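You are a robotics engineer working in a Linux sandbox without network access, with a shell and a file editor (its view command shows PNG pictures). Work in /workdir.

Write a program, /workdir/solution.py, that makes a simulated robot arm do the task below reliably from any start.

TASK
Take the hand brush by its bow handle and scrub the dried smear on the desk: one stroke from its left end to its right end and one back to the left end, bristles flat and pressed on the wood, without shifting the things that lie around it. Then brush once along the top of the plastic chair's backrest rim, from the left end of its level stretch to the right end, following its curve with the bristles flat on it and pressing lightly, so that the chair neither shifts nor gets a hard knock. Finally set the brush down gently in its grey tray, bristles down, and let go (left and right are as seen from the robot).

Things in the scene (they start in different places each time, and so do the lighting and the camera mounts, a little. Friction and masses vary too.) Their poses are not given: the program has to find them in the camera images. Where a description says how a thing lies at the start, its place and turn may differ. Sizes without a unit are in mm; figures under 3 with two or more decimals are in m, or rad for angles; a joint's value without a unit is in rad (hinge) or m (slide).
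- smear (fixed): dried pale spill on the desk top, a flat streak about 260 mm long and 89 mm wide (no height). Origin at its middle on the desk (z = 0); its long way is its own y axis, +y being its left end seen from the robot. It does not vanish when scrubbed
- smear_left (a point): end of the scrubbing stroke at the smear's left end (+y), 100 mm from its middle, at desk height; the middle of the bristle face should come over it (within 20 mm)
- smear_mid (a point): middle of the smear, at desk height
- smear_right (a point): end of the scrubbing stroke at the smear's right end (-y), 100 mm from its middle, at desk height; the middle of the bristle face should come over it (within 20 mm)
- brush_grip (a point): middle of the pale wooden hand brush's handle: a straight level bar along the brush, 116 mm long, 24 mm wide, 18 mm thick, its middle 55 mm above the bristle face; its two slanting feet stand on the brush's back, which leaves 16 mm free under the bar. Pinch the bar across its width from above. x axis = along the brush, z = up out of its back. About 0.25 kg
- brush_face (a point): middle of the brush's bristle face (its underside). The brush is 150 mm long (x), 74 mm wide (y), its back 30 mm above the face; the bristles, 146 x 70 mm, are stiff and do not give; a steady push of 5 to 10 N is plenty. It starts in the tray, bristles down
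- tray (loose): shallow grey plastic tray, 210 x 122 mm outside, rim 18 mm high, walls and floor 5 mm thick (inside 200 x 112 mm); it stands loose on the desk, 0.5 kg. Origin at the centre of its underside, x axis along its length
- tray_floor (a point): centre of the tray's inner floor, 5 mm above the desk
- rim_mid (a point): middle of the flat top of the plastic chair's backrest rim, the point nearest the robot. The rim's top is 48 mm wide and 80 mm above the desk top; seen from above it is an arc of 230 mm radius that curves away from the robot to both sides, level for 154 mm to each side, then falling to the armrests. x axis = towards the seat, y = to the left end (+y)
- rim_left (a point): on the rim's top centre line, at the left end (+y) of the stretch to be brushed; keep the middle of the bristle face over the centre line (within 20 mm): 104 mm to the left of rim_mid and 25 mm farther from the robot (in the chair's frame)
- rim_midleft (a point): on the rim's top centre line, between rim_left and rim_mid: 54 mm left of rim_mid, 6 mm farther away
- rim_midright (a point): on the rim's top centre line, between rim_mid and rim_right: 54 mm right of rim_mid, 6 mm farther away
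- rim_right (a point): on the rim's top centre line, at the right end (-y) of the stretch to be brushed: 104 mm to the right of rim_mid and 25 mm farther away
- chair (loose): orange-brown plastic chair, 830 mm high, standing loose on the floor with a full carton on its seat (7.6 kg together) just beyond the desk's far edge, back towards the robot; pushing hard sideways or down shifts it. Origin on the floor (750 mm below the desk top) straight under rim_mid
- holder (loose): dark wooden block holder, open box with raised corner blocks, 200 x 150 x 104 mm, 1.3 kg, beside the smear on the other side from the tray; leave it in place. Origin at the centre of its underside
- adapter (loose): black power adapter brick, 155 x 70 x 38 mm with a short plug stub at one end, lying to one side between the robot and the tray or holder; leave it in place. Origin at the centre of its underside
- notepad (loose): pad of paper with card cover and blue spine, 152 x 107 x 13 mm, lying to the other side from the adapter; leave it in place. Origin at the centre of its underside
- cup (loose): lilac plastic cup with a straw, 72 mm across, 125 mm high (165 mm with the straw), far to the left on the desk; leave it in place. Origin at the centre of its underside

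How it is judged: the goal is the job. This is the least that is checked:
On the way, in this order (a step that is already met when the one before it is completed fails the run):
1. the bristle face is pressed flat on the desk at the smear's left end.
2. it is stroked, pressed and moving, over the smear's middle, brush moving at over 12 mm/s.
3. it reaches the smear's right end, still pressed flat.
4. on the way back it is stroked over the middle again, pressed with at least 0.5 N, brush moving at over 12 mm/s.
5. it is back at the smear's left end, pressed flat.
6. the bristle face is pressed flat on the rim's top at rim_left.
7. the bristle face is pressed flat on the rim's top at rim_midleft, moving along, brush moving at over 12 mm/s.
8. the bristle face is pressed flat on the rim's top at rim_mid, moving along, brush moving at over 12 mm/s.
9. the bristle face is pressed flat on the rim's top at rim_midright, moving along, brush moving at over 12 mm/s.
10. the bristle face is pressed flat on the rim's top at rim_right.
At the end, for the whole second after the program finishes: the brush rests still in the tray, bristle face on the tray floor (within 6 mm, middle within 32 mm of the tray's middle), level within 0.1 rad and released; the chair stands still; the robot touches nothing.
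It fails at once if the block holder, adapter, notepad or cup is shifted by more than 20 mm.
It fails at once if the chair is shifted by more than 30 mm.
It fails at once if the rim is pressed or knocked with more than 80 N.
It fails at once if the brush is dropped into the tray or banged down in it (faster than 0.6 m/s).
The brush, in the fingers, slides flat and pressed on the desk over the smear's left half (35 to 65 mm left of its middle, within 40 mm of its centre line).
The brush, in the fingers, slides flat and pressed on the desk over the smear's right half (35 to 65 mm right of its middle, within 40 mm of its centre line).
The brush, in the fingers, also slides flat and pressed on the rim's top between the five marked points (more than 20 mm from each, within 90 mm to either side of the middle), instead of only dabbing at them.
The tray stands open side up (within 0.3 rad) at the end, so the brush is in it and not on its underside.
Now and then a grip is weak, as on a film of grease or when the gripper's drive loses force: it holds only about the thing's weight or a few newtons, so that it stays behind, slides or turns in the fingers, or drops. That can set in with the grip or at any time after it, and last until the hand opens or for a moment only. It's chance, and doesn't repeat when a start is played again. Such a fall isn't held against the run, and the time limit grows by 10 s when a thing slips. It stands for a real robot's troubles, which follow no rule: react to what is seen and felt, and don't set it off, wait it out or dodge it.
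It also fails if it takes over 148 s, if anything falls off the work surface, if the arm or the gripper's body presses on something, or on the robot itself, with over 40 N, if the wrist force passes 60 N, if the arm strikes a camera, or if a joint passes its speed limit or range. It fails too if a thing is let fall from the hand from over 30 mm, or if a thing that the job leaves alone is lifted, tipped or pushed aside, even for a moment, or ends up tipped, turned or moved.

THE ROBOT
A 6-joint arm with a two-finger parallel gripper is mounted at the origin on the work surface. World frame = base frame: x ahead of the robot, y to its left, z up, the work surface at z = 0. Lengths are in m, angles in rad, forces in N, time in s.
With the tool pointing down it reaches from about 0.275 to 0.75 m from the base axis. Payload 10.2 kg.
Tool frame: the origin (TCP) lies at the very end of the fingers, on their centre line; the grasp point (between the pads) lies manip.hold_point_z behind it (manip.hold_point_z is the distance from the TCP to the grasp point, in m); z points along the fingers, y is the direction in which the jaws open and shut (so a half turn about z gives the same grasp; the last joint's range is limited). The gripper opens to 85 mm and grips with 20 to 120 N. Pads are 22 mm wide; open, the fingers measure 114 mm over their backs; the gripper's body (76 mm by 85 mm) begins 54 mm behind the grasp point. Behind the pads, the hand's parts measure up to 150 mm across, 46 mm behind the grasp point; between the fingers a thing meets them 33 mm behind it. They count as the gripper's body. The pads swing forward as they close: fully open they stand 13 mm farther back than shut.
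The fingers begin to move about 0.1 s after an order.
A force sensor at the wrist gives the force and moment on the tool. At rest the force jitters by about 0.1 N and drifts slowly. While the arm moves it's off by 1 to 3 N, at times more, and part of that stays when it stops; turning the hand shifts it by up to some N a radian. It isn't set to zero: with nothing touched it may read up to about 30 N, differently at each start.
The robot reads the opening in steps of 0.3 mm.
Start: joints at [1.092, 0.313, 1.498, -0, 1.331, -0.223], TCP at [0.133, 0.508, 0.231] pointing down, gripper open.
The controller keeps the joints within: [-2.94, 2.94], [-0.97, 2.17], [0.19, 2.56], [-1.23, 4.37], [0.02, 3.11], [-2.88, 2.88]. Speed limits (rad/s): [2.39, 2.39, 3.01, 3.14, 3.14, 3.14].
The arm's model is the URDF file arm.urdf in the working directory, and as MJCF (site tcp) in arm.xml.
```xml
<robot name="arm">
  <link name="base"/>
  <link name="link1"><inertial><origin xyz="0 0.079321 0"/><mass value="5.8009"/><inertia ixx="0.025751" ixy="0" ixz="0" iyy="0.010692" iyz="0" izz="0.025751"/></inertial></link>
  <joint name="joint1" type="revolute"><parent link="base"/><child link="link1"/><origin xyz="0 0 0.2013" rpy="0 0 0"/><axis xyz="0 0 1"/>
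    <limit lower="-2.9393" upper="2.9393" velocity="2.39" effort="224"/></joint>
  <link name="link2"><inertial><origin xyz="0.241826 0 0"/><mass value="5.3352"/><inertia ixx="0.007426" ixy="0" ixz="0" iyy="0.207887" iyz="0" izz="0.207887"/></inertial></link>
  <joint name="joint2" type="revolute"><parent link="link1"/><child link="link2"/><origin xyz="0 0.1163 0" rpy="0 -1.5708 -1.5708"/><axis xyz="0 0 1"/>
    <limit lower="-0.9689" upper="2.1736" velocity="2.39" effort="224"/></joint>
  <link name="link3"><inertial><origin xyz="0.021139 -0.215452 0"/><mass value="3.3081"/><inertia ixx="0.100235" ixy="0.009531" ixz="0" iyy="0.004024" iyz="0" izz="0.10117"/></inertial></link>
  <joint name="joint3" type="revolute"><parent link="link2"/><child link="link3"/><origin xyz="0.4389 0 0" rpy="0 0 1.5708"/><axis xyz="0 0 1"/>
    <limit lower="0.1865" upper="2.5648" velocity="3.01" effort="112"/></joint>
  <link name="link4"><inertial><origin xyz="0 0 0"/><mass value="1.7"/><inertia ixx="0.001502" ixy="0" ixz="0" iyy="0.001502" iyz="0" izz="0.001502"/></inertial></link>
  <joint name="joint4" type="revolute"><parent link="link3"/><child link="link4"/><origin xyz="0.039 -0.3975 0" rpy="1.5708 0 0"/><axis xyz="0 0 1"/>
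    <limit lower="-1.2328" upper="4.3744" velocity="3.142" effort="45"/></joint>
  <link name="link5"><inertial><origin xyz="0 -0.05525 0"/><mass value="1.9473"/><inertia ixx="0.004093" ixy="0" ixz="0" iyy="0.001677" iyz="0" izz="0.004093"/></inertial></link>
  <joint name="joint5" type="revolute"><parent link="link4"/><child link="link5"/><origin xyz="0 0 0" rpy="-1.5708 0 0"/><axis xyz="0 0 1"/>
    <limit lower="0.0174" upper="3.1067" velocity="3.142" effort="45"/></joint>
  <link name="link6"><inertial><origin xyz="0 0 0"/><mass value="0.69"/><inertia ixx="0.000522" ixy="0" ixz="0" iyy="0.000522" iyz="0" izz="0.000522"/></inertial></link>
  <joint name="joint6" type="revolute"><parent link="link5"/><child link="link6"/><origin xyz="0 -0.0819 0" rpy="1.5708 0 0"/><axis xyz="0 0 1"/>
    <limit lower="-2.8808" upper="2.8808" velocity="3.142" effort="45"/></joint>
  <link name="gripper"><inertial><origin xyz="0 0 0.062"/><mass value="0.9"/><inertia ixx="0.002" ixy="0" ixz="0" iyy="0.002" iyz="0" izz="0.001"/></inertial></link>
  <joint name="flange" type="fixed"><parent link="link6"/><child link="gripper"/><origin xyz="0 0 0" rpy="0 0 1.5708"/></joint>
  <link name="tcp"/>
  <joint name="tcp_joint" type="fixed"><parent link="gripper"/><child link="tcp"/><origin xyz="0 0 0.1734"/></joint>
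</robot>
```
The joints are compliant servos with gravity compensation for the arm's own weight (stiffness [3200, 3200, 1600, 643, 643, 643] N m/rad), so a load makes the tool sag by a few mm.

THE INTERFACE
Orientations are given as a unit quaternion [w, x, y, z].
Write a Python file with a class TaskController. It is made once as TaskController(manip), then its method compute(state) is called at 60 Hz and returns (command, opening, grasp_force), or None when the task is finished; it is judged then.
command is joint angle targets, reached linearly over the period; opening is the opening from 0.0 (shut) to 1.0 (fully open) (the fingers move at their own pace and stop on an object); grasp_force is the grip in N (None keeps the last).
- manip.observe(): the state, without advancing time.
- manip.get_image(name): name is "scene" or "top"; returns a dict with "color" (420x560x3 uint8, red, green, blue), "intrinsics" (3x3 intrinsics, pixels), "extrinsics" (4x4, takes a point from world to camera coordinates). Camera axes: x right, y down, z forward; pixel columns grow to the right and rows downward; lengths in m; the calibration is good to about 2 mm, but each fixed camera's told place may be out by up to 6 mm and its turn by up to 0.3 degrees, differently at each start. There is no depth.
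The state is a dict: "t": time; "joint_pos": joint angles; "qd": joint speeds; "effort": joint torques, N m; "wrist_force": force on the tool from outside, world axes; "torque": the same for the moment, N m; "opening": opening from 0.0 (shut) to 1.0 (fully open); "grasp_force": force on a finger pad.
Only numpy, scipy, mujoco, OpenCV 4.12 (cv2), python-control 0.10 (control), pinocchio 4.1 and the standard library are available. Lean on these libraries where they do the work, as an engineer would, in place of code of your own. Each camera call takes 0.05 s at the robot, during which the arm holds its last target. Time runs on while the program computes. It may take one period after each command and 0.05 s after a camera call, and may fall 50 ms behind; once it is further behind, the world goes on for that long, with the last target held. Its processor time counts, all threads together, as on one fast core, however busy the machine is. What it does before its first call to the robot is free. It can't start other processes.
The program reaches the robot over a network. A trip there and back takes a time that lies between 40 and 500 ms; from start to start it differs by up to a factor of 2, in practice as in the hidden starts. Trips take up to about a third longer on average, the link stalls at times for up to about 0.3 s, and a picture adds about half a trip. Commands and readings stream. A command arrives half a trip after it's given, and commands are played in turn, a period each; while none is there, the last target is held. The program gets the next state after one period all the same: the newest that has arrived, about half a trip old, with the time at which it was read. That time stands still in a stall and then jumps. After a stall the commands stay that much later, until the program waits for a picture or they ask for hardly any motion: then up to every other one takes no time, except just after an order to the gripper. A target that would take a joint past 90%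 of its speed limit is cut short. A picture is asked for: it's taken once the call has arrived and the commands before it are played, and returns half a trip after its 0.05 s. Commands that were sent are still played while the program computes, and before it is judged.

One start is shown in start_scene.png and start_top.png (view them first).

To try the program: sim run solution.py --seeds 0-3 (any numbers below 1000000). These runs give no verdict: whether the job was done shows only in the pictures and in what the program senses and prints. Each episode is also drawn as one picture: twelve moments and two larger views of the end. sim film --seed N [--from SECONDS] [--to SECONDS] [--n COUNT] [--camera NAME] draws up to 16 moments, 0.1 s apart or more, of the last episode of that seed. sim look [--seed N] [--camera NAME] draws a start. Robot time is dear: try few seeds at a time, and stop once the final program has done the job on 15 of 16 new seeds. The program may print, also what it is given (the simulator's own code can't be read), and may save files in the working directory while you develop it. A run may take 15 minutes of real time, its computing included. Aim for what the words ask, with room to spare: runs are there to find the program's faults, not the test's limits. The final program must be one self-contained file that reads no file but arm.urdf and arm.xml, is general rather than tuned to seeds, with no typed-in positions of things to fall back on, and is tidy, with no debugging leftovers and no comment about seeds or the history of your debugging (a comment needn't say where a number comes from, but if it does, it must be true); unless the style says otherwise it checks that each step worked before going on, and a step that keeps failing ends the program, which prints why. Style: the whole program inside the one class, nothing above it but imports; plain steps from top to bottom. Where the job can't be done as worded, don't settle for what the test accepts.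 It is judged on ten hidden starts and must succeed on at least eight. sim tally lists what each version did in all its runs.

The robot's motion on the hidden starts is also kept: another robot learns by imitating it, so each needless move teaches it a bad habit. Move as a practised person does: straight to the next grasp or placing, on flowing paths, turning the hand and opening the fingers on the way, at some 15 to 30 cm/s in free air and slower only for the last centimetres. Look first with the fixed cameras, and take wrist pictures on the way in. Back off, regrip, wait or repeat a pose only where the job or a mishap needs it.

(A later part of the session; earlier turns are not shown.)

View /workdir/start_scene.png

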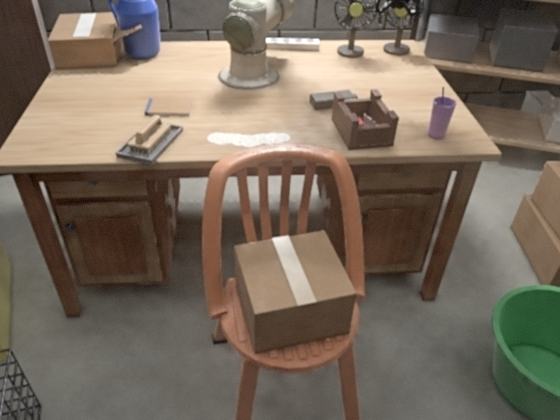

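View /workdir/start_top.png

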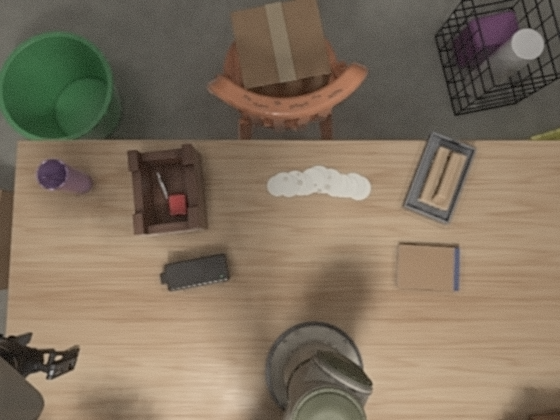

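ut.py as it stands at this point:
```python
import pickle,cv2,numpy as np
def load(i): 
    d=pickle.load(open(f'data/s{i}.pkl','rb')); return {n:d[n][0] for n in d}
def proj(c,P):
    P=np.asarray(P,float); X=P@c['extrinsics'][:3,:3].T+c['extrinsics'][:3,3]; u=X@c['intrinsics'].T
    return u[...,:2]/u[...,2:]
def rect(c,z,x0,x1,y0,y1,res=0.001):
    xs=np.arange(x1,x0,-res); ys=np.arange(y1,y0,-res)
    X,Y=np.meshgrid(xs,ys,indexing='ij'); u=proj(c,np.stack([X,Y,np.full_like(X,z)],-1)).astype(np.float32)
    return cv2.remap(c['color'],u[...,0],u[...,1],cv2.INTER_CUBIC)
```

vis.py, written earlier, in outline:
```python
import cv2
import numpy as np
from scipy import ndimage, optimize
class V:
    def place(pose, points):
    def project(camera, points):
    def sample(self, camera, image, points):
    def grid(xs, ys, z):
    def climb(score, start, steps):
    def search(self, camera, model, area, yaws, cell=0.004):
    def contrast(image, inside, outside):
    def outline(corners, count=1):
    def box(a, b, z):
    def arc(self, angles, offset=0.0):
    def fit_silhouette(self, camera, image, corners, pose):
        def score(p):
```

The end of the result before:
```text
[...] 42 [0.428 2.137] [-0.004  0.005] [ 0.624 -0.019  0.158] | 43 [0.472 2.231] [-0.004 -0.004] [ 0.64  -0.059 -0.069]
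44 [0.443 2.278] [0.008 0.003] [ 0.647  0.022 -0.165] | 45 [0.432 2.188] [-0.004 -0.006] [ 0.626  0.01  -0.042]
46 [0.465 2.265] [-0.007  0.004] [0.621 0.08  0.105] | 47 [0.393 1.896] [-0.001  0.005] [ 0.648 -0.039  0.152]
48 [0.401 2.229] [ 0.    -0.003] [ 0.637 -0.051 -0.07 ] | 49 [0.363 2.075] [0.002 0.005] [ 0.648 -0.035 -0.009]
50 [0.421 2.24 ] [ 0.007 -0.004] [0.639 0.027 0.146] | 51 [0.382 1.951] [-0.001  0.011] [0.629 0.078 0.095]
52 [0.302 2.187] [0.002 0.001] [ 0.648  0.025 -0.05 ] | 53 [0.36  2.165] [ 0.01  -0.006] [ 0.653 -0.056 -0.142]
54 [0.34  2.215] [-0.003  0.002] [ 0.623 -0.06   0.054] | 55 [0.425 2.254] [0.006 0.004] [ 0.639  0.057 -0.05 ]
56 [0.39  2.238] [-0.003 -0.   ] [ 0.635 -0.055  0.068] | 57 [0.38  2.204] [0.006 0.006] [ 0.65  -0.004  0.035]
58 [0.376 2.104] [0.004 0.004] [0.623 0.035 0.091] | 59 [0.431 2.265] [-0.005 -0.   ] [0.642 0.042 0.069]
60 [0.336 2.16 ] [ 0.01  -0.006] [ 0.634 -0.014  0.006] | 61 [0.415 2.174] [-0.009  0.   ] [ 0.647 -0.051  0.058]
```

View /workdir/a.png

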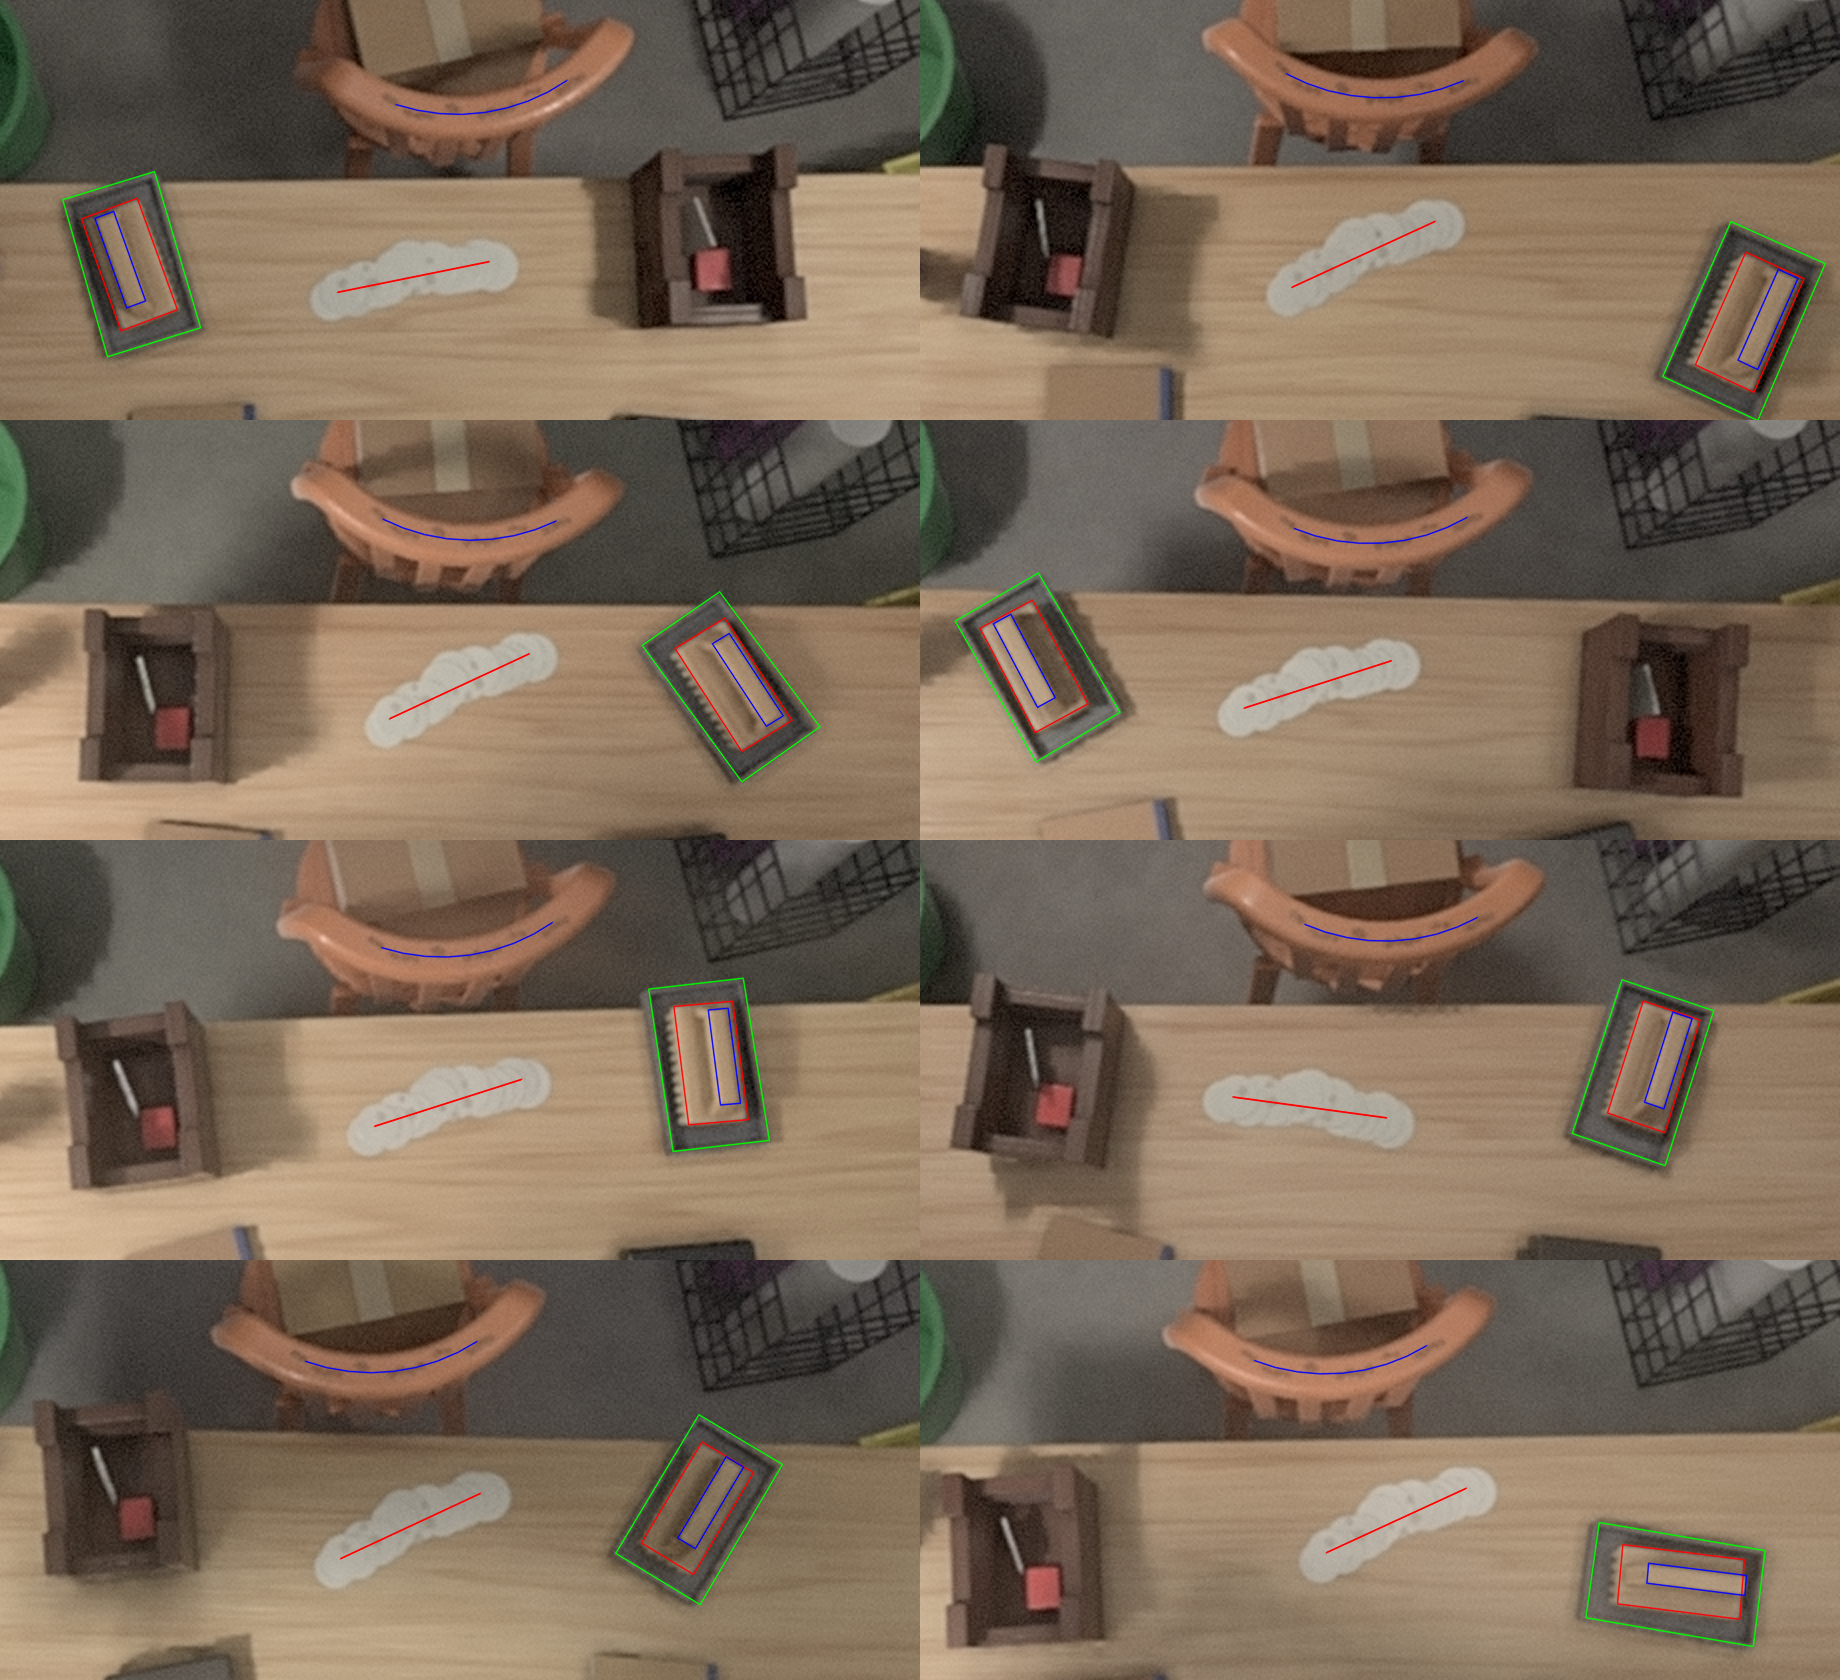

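```bash
cd /workdir; sed -i 's/    MARKS=\[\]/    MARKS=[(0.508,-.004),(.343,.006),(.172,-.006),(-.056,.002),(-.265,-.009),(-.458,.005)]/' vis.py; cp vis.py exp1.py; cat >> exp1.py <<'E'
import mujoco, pickle
class TaskController(V):
    K=np.array([3200,3200,1600,643,643,643.]); H=0.0315
    def __init__(s,manip):
        s.model=mujoco.MjModel.from_xml_path('arm.xml'); s.data=mujoco.MjData(s.model)
        s.manip=manip; s.state=manip.observe(); s.q=s.state['joint_pos'].copy(); s.pose=s.fk(s.q); print(s.pose)
        s.open=1.; s.push=0.; s.log=[]; s.ph=''; s.shots=[]; s.script=s.run()
    def kin(s,q):
        s.data.qpos[:]=q; mujoco.mj_kinematics(s.model,s.data); mujoco.mj_comPos(s.model,s.data)
        J=np.zeros((6,6)); mujoco.mj_jacSite(s.model,s.data,J[:3],J[3:],0)
        return s.data.site_xpos[0].copy(), s.data.site_xmat[0].reshape(3,3).copy(), J
    def fk(s,q):
        p,R,_=s.kin(q); return np.r_[p-[0,0,s.H],np.arctan2(R[1,0],R[0,0])]
    def compute(s,st):
        s.state=st
        try: next(s.script)
        except StopIteration:
            pickle.dump((s.log,s.shots,s.r),open('data/log_%d.pkl'%int(abs(s.r['tray'][1])*1000),'wb')); print('log',int(abs(s.r['tray'][1])*1000)); return None
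        c,n=np.cos(s.pose[3]),np.sin(s.pose[3]); G=np.array([[c,n,0],[n,-c,0],[0,0,-1]])
        for _ in range(3):
            p,R,J=s.kin(s.q); s.q=s.q+np.linalg.solve(J,np.r_[s.pose[:3]+[0,0,s.H]-p,.5*np.cross(R.T,G.T).sum(0)])
        cmd=s.q-J[2]*s.push/s.K
        s.data.qpos[:]=st['joint_pos']; mujoco.mj_forward(s.model,s.data); g=s.data.qfrc_bias.copy(); Jm=s.kin(st['joint_pos'])[2]
        s.log.append(dict(st,ph=s.ph,cmd=cmd,pose=s.pose.copy(),act=s.fk(st['joint_pos']),push=s.push,fe=np.linalg.solve(Jm.T,g-st['effort'])))
        return cmd,s.open,30.
    def path(s,legs,win=.5):
        P=[s.pose];T=[0]
        for p,v in legs:
            p=np.array(p,float);d=p-P[-1];T.append(T[-1]+max(np.linalg.norm(d[:3])/v,abs(d[3])/1.3,1e-3));P.append(p)
        n=int(win*60);t=np.arange(-n,T[-1]*60+n+1)/60;w=np.hanning(n+2)[1:-1];w/=w.sum()
        return np.stack([np.convolve(np.interp(t,T,c),w,'valid') for c in np.array(P).T],1)
    def go(s,legs,win=.5):
        for p in s.path(legs,win): s.pose=p; yield
    def wait(s,t):
        for _ in range(int(t*60)): yield
    def near(s,y): return y+np.pi*np.round((s.pose[3]-y)/np.pi)
    def ramp(s,f):
        for p in np.linspace(s.push,f,20): s.push=p; yield
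    def grasp(s,b,z):
        y=s.near(b[2]); s.open=.7; s.ph='reach'
        L=np.linspace(s.pose,[b[0],b[1],.13,y],12)[1:]; r=np.hypot(L[:,0],L[:,1]); L[:,:2]*=np.maximum(1,.34/r)[:,None]
        yield from s.go([(p,.3) for p in L]+[([b[0],b[1],z+.03,y],.2),([b[0],b[1],z,y],.07)])
        s.ph='close'; s.open=0; yield from s.wait(1.2)
    def shot(s):
        s.shots.append(({n:s.manip.get_image(n) for n in('top','scene')},s.put.copy(),s.pose.copy()))
    def run(s):
        sh=s.manip.get_image('top'); r=s.r=s.survey(sh); s.shots.append({'top':sh,'scene':s.manip.get_image('scene')})
        yield from s.grasp(r['brush'],.005)
        y=s.near(r['smear'][2]); a,b=s.place(r['smear'],[[0,.1],[0,-.1]]); s.ph='carry'
        yield from s.go([([*s.pose[:2],.055,s.pose[3]],.15),([*a,.05,y],.25),([*a,.01,y],.12),([*a,0,y],.015)])
        s.ph='press'; yield from s.ramp(6); yield from s.wait(.7)
        s.ph='scrub'; yield from s.go([([*b,0,y],.12)]); yield from s.go([([*a,0,y],.12)]); yield from s.wait(.5)
        A=np.linspace(.5,-.5,21); P=s.place(r['rim'],s.arc(A)); y0=s.near(r['rim'][2]); P=np.c_[P,y0-A]
        s.ph='carry2'; yield from s.ramp(0)
        yield from s.go([([*s.pose[:2],.11,s.pose[3]],.2),(P[0]+[0,0,.035,0],.25),(P[0]+[0,0,.01,0],.1),(P[0],.015)])
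        s.ph='press2'; yield from s.ramp(5); yield from s.wait(.7)
        s.ph='rim'; yield from s.go([(p,.09) for p in P[1:]]); yield from s.wait(.5)
        s.ph='carry3'; yield from s.ramp(0)
        t=[.45,.1*np.sign(r['tray'][1]),0,y0+.7]; t=np.array(t)
        yield from s.go([(s.pose+[0,0,.035,0],.15),(t+[0,0,.11,0],.25),(t+[0,0,.06,0],.12)]); s.put=t
        s.ph='drop'; s.open=.7; yield from s.wait(1)
        yield from s.go([(s.pose+[0,0,.08,0],.2)]); s.shot()
        yield from s.go([([.35,.35,.2,s.pose[3]],.3)]); s.shot()
E
sim run exp1.py --seeds 0-1
```

```text
seed 0: ran (35.3 s, 0.17 s of it while the program computed)
  peaks (forces smoothed over 0.04 s; joint_speed as a share of its limit): {'wrist_N': 15.61, 'joint_speed': 0.39}
  printed:
    [0.13272559 0.50765336 0.19921562 2.88583243]
    log 376
seed 1: ran (32.05 s, 0.17 s of it while the program computed)
  peaks (forces smoothed over 0.04 s; joint_speed as a share of its limit): {'wrist_N': 31.98, 'joint_speed': 0.37}
  printed:
    [0.1327235  0.50766938 0.19921758 2.88578331]
    log 297
seed 0 drawn, picture: /workdir/pics/film_16_0.png
seed 1 drawn, picture: /workdir/pics/film_16_1.png
2 run
```

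```bash
cd /workdir; python -c "import matplotlib; print(matplotlib.__version__)"; cat > pl.py <<'E'
import pickle,sys,numpy as np,cv2
def plot(L,W=1800,H=170):
    t=np.array([l['t'] for l in L]);g=lambda k:np.array([l[k] for l in L])
    F=g('wrist_force')-g('wrist_force')[0];M=g('torque')-g('torque')[0];z=g('act')[:,2]*1000;zc=g('pose')[:,2]*1000
    rows=[('F',F,-8,20),('Fe',g('fe')[:,:3],-8,20),('M',M,-1,1),('z%80',np.c_[(z+40)%80-40,(zc+40)%80-40],-4,12),('open,grip',np.c_[g('opening')*85,g('grasp_force')],0,70),('lag',(np.arange(len(t))/60-t+t[0])[:,None],-1,.5)]
    im=np.full((H*len(rows),W,3),255,np.uint8);X=(t-t[0])/(t[-1]-t[0])*(W-1)
    for i,(n,Y,a,b) in enumerate(rows):
        sub=im[i*H:(i+1)*H];f=lambda y:(b-y)/(b-a)*H
        for v in np.linspace(a,b,8 if n[0]=='F' or n[0]=='o' else 9): cv2.line(sub,(0,int(f(v))),(W,int(f(v))),(220,)*3);cv2.putText(sub,'%.3g'%v,(0,int(f(v))),0,.35,(0,0,0))
        for y,c in zip(Y.T,((0,0,255),(0,160,0),(255,0,0))): cv2.polylines(sub,[np.c_[X,f(y)].astype(np.int32)],False,c)
        cv2.putText(sub,n,(40,12),0,.5,(0,0,0));sub[-1]=0
    for i in range(1,len(L)):
        if L[i]['ph']!=L[i-1]['ph']: cv2.line(im,(int(X[i]),0),(int(X[i]),9999),(150,)*3);cv2.putText(im,'%s %.1f'%(L[i]['ph'],t[i]),(int(X[i]),12+12*(i%3)),0,.4,(0,0,0))
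    return im
if __name__=='__main__':
    cv2.imwrite('a.png',np.vstack([plot(pickle.load(open(f'data/log_{k}.pkl','rb'))[0]) for k in sys.argv[1:]]))
E
python pl.py 376 297
```

View /workdir/a.png

View /workdir/pics/film_16_0.png

```text
3.11.2
```

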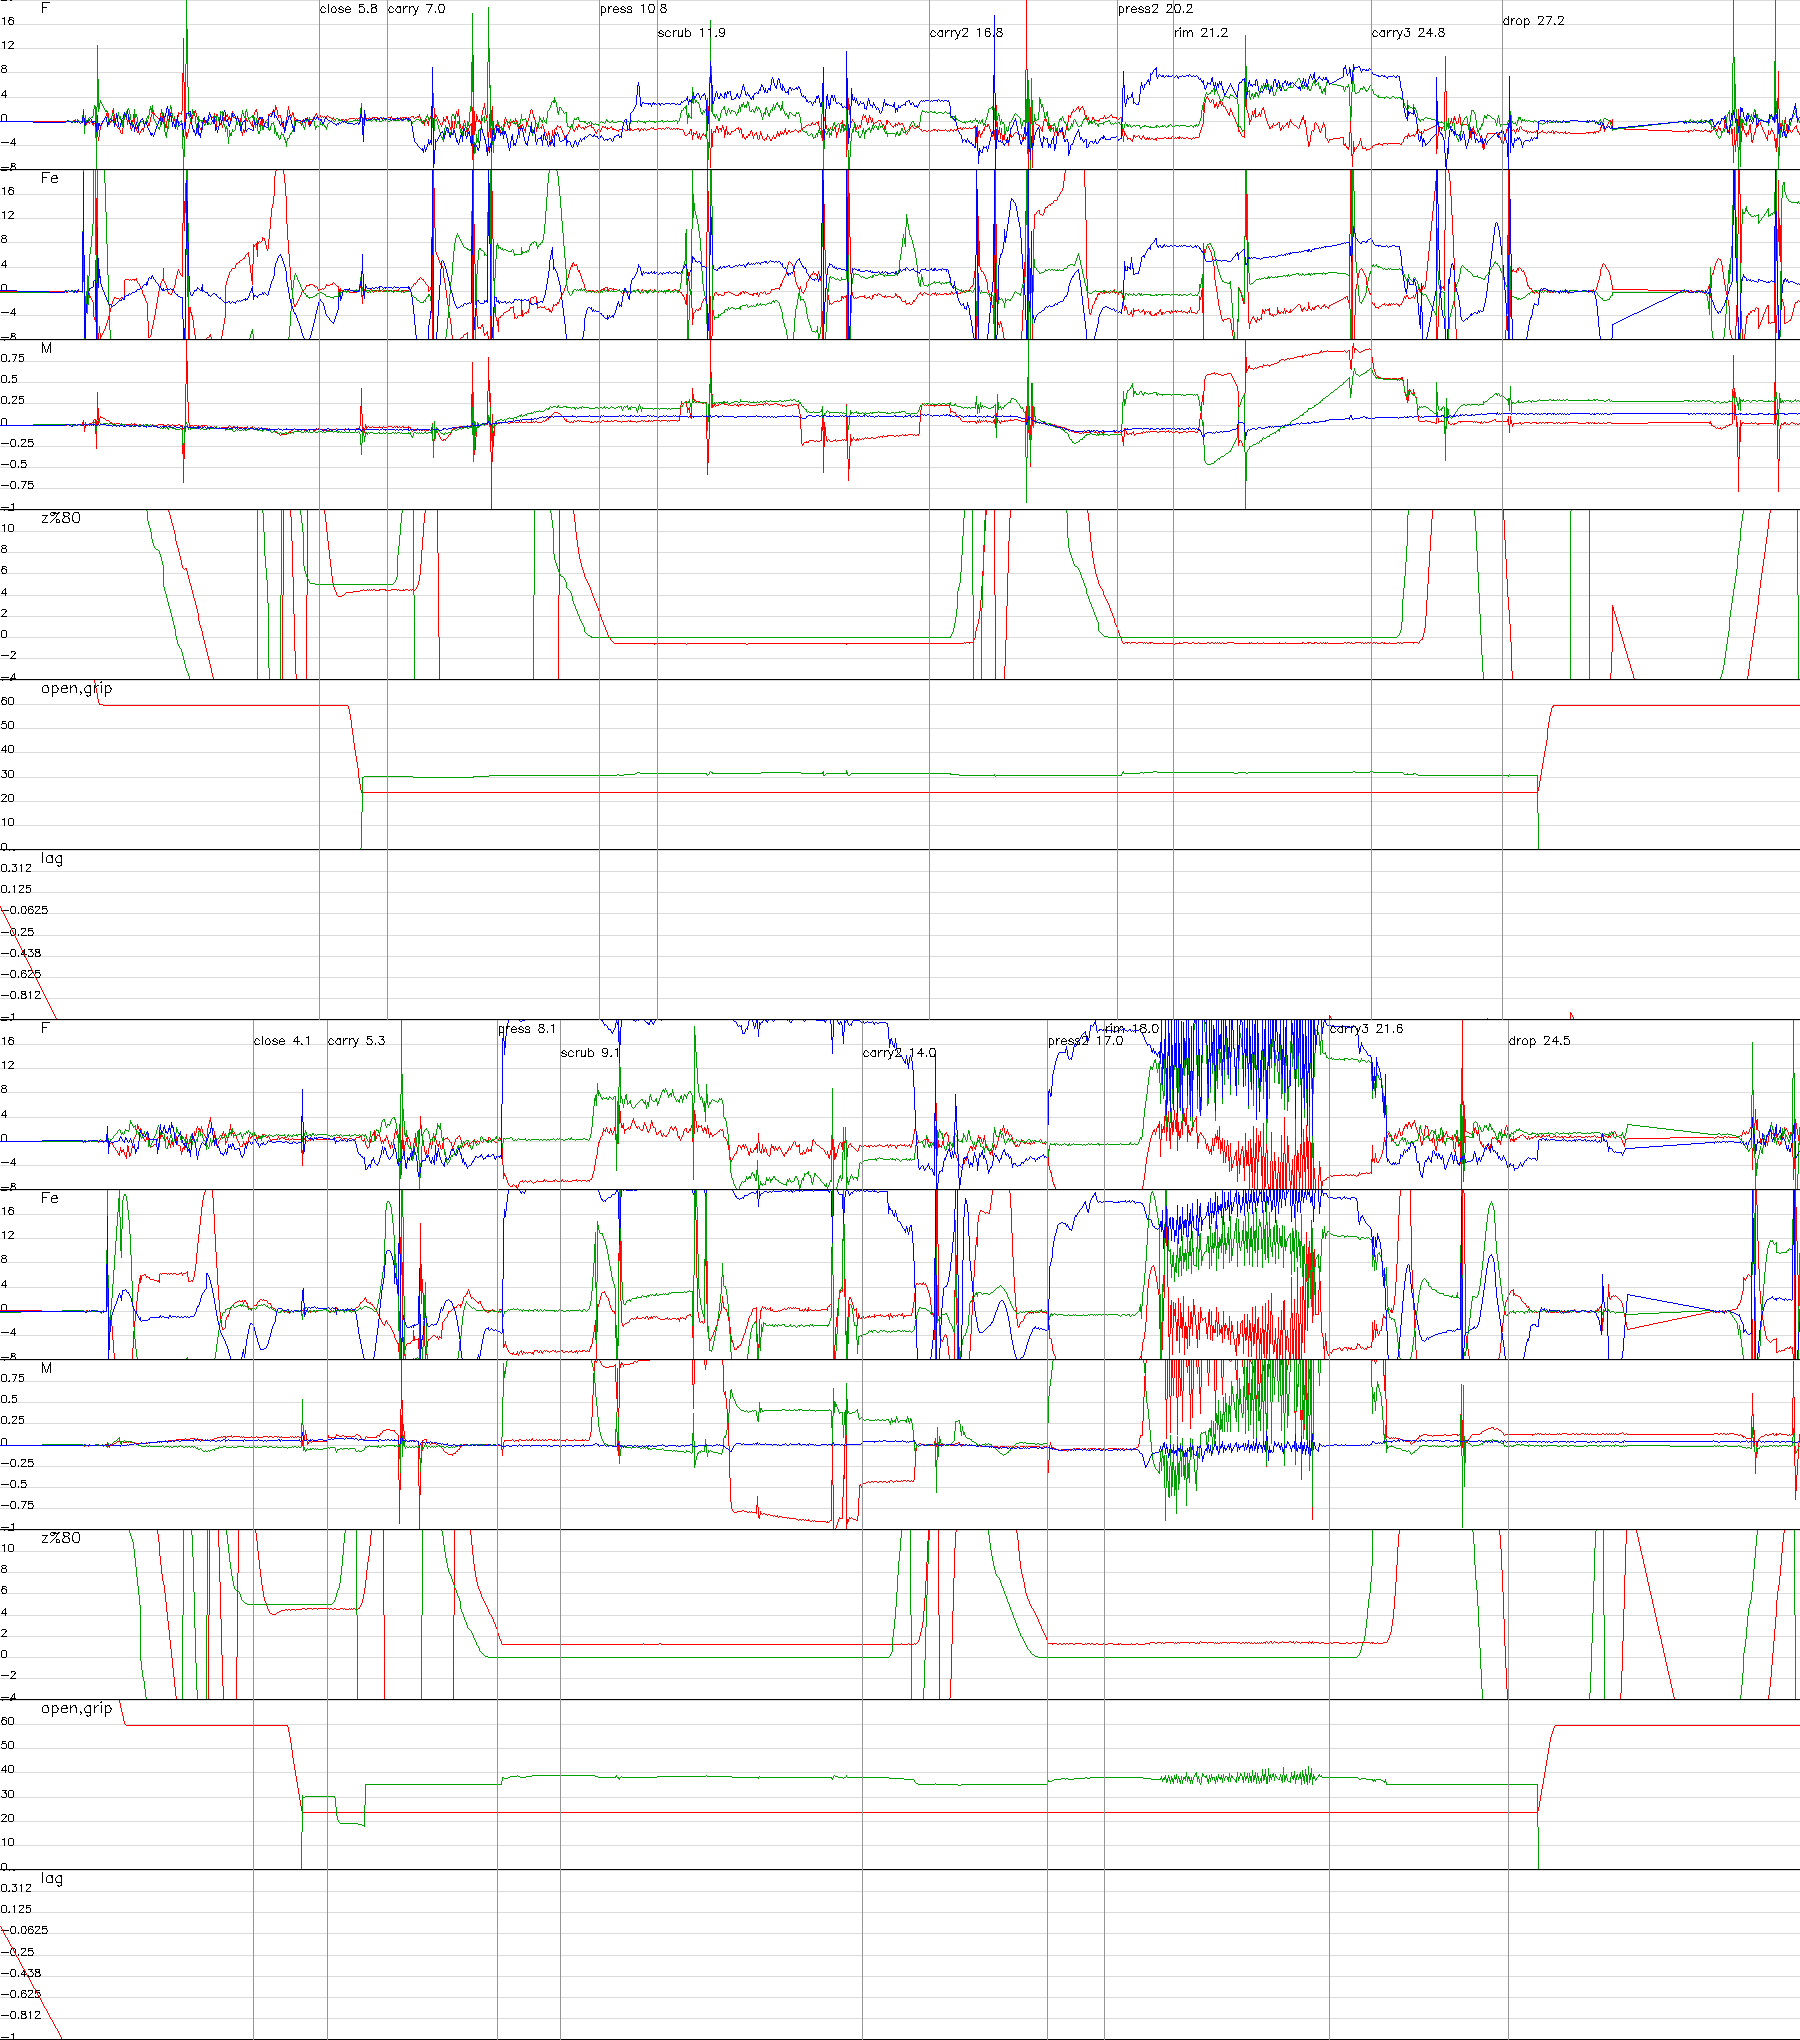

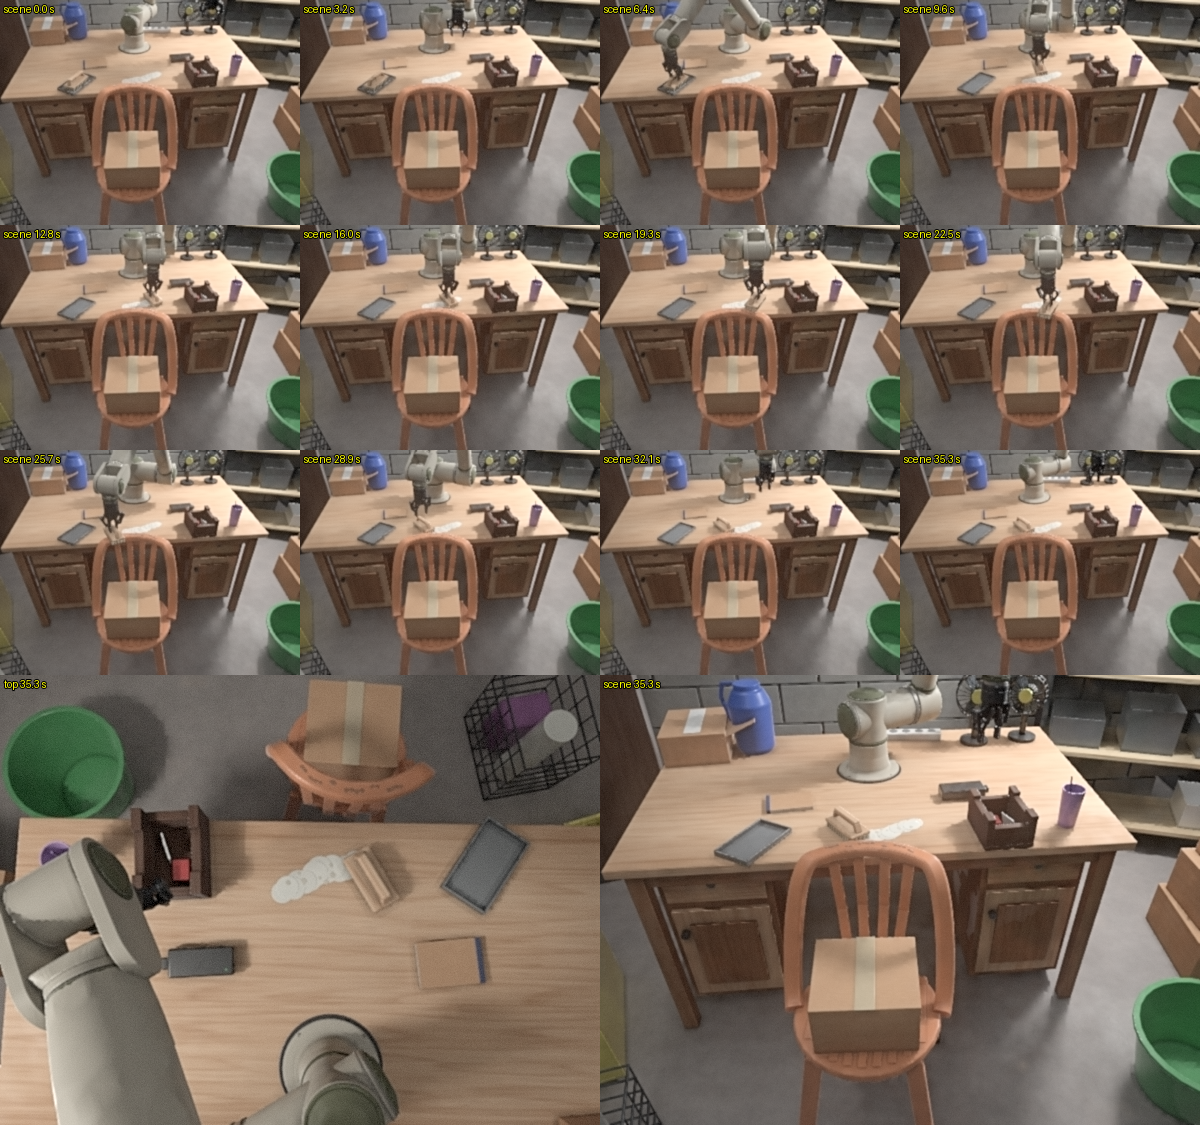

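```bash
cd /workdir; cat > t.py <<'E'
from ut import *
np.set_printoptions(precision=3,suppress=True,linewidth=200)
I=[]
for k in (376,297):
    L,S,r=pickle.load(open(f'data/log_{k}.pkl','rb'))
    for ph in('close','drop'):
        l=[l for l in L if l['ph']==ph][58];print(ph,(l['cmd']-l['joint_pos'])*[3200,3200,1600,643,643,643],l['effort'],(l['act']-l['pose'])[:3]*1000)
    if k==297:
        for l in L[::3]:
            if 5.2<l['t']<6.3: print(round(l['t'],2),round(l['grasp_force'],1),round(l['opening']*85,1),round(l['act'][2]*1000,1),l['wrist_force']-L[0]['wrist_force'])
    row=[]
    for sh,put,pose in S[1:]:
        row.append(rect(sh['top'],.03,put[0]-.16,put[0]+.16,put[1]-.16,put[1]+.16,.0008)[:400,:400])
    c=sh['scene'];u=proj(c,[*put[:2],.03]);row.append(cv2.resize(cv2.getRectSubPix(c['color'],(100,100),tuple(u)),(400,400),interpolation=cv2.INTER_CUBIC))
    d=dict(sh['top']);d['color']=np.clip(128+300*np.log((sh['top']['color']+5.)/(S[0]['top']['color']+5.)),0,255).astype(np.uint8)
    row.append(rect(d,.03,put[0]-.16,put[0]+.16,put[1]-.16,put[1]+.16,.0008)[:400,:400])
    I.append(np.hstack(row))
cv2.imwrite('a.png',np.vstack(I)[:,:,::-1])
E
python t.py
```

View /workdir/a.png

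```text
close [-0.065 -1.809 -0.898 -0.016  0.006  0.037] [ -0.065 -54.244 -21.842   0.021   0.038   0.057] [-0.235  0.288 -0.523]
drop [ 0.078 -1.573 -0.902  0.021 -0.006 -0.023] [  0.063 -37.318 -20.51    0.027   0.069  -0.018] [-0.318  0.144 -0.386]
close [ 0.095 -1.575 -0.737  0.041 -0.013 -0.004] [ -0.069 -47.222 -19.85    0.085  -0.022   0.   ] [-0.296 -0.142 -0.397]
drop [ 0.099 -1.651 -0.908 -0.003  0.027 -0.029] [ -0.001 -37.331 -20.457  -0.069   0.009   0.027] [-0.339 -0.001 -0.398]
5.31 30.3 23.5 4.6 [0.263 1.075 0.483]
5.36 30.3 23.5 4.6 [0.36  0.973 0.497]
5.41 30.3 23.5 4.6 [0.313 0.779 0.391]
5.46 28.8 23.5 4.6 [ 0.497  0.897 -0.386]
5.53 19.6 23.5 4.6 [0.589 0.874 0.226]
5.58 19.1 23.5 4.6 [0.354 0.866 0.168]
5.62 19.0 23.5 4.5 [0.479 0.995 0.191]
5.65 19.0 23.5 4.6 [0.324 0.983 0.045]
5.69 19.0 23.5 4.5 [0.401 0.83  0.216]
5.74 19.0 23.5 4.6 [0.353 1.017 0.15 ]
5.79 19.0 23.5 4.6 [ 0.646  1.026 -0.774]
5.87 18.7 23.5 4.8 [ 0.934  0.982 -2.136]
5.92 18.2 23.5 5.7 [ 0.065  1.04  -2.84 ]
5.97 35.1 23.5 7.7 [-0.696  0.807 -4.555]
6.02 35.1 23.5 11.1 [ 0.193  1.615 -4.359]
6.07 35.1 23.5 16.2 [ 1.204 -0.07  -2.69 ]
6.12 35.1 23.5 22.6 [ 0.702  1.988 -3.79 ]
6.17 35.1 23.5 29.9 [ 0.915  1.108 -3.16 ]
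6.22 35.1 23.5 37.1 [ 0.083  3.295 -0.848]
6.28 35.1 23.5 44.6 [ 0.106  2.823 -1.22 ]
```

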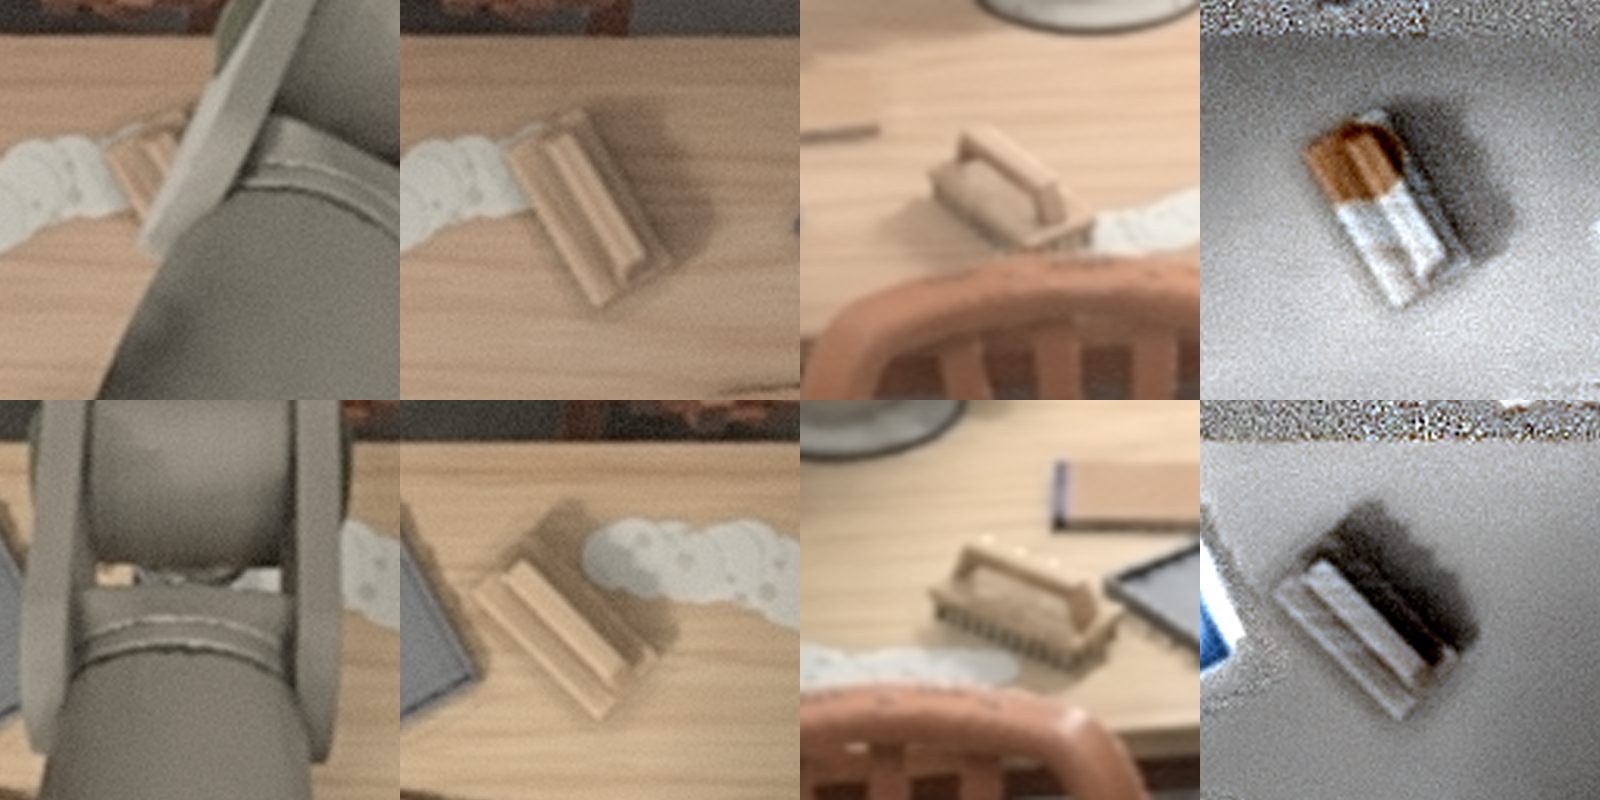

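```bash
cd /workdir; cat > te.py <<'E'
from ut import *; from vis import V; import time
np.set_printoptions(precision=3,suppress=True,linewidth=200)
v=V()
def find(cam,color,near,z,span=.12):
    red=np.log(cv2.GaussianBlur(color[...,0].astype(np.float32),(0,0),.7)+5)
    ridge=np.tanh((red-cv2.GaussianBlur(red,(0,0),2.))/.04)
    m=[]
    for a,b,h in ((.075,.037,.030),(.058,.012,.064)):
        o=lambda g:np.vstack([v.grid(np.linspace(-a+.004,a-.004,36),np.array([-b-g,b+g]),z+h).reshape(-1,3),v.grid(np.array([-a-g,a+g]),np.linspace(-b+.004,b-.004,int(b/.002)),z+h).reshape(-1,3)])
        m+=v.contrast(ridge,o(-.003),o(.003))
    return v.search(cam,m,(near[0]-span,near[0]+span,near[1]-span,near[1]+span),np.arange(0,np.pi,np.pi/48),.003)
if __name__=='__main__':
  S=[load(i)['top'] for i in range(14)];N=np.load('nom.npy')
  L=[dict(color=cv2.imread(f'pics/look_{i}.png')[:,:,::-1].copy(),intrinsics=S[0]['intrinsics'],extrinsics=N) for i in range(2,50)]
  for k,c in enumerate(S+L):
    r=v.survey(c,k<14);t=time.process_time();b,s=find(r['camera'],c['color'],r['tray'],.005);t=time.process_time()-t
    d=b-r['brush'];d[2]=(d[2]+np.pi/2)%np.pi-np.pi/2;d[:2]=v.place([0,0,-b[2]],d[:2])
    print(k,'%.2f %.2f'%(t,s),d,'empty %.2f'%find(r['camera'],c['color'],r['smear'],0,.1)[1],'rim %.2f'%find(r['camera'],c['color'],r['rim'],.08,.06)[1],end='\n' if k%2 else ' | ')
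  for k in (376,297):
    _,Sh,r=pickle.load(open(f'data/log_{k}.pkl','rb'));sh,put,_=Sh[2];print(find(r['camera'],sh['top']['color'],put,0),put)
E
python te.py
```

```text
0 0.05 1.46 [ 0.002 -0.003  0.003] empty 0.27 rim 0.43 | 1 0.04 1.63 [-0.001 -0.     0.002] empty 0.52 rim 0.32
2 0.04 0.88 [ 0.002 -0.004 -0.013] empty 0.48 rim 0.57 | 3 0.04 1.58 [-0.001 -0.     0.009] empty 0.61 rim 0.46
4 0.04 1.57 [ 0.003 -0.002  0.004] empty 0.49 rim 0.35 | 5 0.04 1.31 [ 0.001  0.002 -0.002] empty 0.50 rim 0.39
6 0.04 1.41 [0.001 0.    0.003] empty 0.59 rim 0.49 | 7 0.04 1.39 [-0.001  0.001  0.007] empty 0.60 rim 0.59
8 0.04 1.12 [ 0.001 -0.001  0.005] empty 0.31 rim 0.45 | 9 0.04 1.21 [-0.001 -0.001  0.001] empty 0.46 rim 0.50
10 0.04 1.52 [ 0.002 -0.003  0.004] empty 0.31 rim 0.51 | 11 0.04 1.57 [0.    0.003 0.004] empty 0.41 rim 0.47
12 0.05 1.51 [-0.001  0.002 -0.001] empty 0.33 rim 0.48 | 13 0.04 1.13 [0.    0.002 0.005] empty 0.42 rim 0.45
14 0.05 1.29 [ 0.001 -0.002  0.001] empty 0.36 rim 0.36 | 15 0.04 1.38 [-0.005  0.001  0.006] empty 0.44 rim 0.40
16 0.04 1.33 [0.001 0.002 0.002] empty 0.50 rim 0.49 | 17 0.04 1.48 [-0.002 -0.001 -0.   ] empty 0.63 rim 0.44
18 0.04 1.40 [ 0.001 -0.003 -0.008] empty 0.37 rim 0.38 | 19 0.05 1.50 [ 0.002  0.002 -0.001] empty 0.49 rim 0.47
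20 0.05 1.35 [-0.001 -0.002  0.005] empty 0.42 rim 0.39 | 21 0.04 0.97 [-0.001  0.001 -0.021] empty 0.44 rim 0.40
22 0.04 1.12 [ 0.002 -0.004  0.005] empty 0.43 rim 0.44 | 23 0.04 1.65 [-0.     0.     0.001] empty 0.68 rim 0.36
24 0.04 1.59 [-0.003 -0.002  0.002] empty 0.46 rim 0.45 | 25 0.04 1.52 [ 0.001  0.002 -0.014] empty 0.33 rim 0.47
26 0.04 1.29 [ 0.    -0.002  0.011] empty 0.37 rim 0.52 | 27 0.04 1.43 [-0.     0.    -0.007] empty 0.61 rim 0.36
28 0.04 1.27 [-0.001  0.001  0.007] empty 0.56 rim 0.44 | 29 0.04 1.53 [-0.001 -0.001 -0.015] empty 0.33 rim 0.54
30 0.04 1.34 [0.001 0.001 0.006] empty 0.50 rim 0.41 | 31 0.04 0.91 [-0.004 -0.002 -0.018] empty 0.49 rim 0.45
32 0.04 1.13 [-0.001 -0.002  0.004] empty 0.65 rim 0.53 | 33 0.04 1.57 [ 0.002 -0.002  0.004] empty 0.45 rim 0.55
34 0.04 1.22 [-0.     0.002  0.004] empty 0.39 rim 0.42 | 35 0.04 0.98 [ 0.     0.003 -0.002] empty 0.50 rim 0.40
36 0.04 1.28 [ 0.001 -0.002  0.002] empty 0.43 rim 0.39 | 37 0.04 1.30 [ 0.002 -0.001  0.022] empty 0.51 rim 0.50
38 0.04 1.65 [-0.002 -0.002  0.005] empty 0.46 rim 0.42 | 39 0.04 1.52 [ 0.003 -0.004 -0.001] empty 0.51 rim 0.43
40 0.04 1.69 [ 0.001 -0.002  0.002] empty 0.50 rim 0.51 | 41 0.04 1.46 [ 0.001 -0.001  0.011] empty 0.46 rim 0.56
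42 0.04 1.70 [-0.002  0.002  0.003] empty 0.44 rim 0.51 | 43 0.03 1.56 [-0.002 -0.002  0.002] empty 0.56 rim 0.41
44 0.05 1.11 [-0.     0.001  0.001] empty 0.38 rim 0.44 | 45 0.04 1.34 [ 0.002 -0.002  0.007] empty 0.43 rim 0.51
46 0.04 1.52 [-0.001 -0.     0.007] empty 0.58 rim 0.45 | 47 0.04 0.75 [-0.     0.006  0.001] empty 0.30 rim 0.39
48 0.04 1.12 [-0.    -0.005 -0.018] empty 0.52 rim 0.43 | 49 0.04 0.99 [-0.     0.003 -0.003] empty 0.54 rim 0.41
50 0.04 1.10 [ 0.002 -0.002 -0.007] empty 0.45 rim 0.46 | 51 0.04 1.15 [0.001 0.002 0.02 ] empty 0.71 rim 0.51
52 0.04 1.08 [ 0.001  0.003 -0.005] empty 0.45 rim 0.50 | 53 0.04 1.53 [ 0.    -0.003  0.002] empty 0.61 rim 0.55
54 0.04 1.70 [ 0.    -0.002  0.005] empty 0.41 rim 0.44 | 55 0.04 1.18 [0.    0.002 0.   ] empty 0.52 rim 0.45
56 0.05 1.50 [-0.001 -0.001  0.008] empty 0.41 rim 0.39 | 57 0.04 1.20 [ 0.001 -0.001  0.006] empty 0.40 rim 0.40
58 0.04 1.48 [-0.     0.001 -0.003] empty 0.35 rim 0.43 | 59 0.03 1.07 [ 0.001 -0.004 -0.001] empty 0.67 rim 0.43
60 0.05 1.34 [ 0.001 -0.005  0.001] empty 0.46 rim 0.49 | 61 0.04 1.52 [-0.001 -0.003 -0.002] empty 0.42 rim 0.45
(array([ 0.446, -0.091,  0.539]), np.float64(1.3182640617758603)) [ 0.45  -0.1    0.     3.696]
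(array([0.432, 0.122, 0.781]), np.float64(1.164825866965758)) [0.45  0.1   0.    3.916]
```

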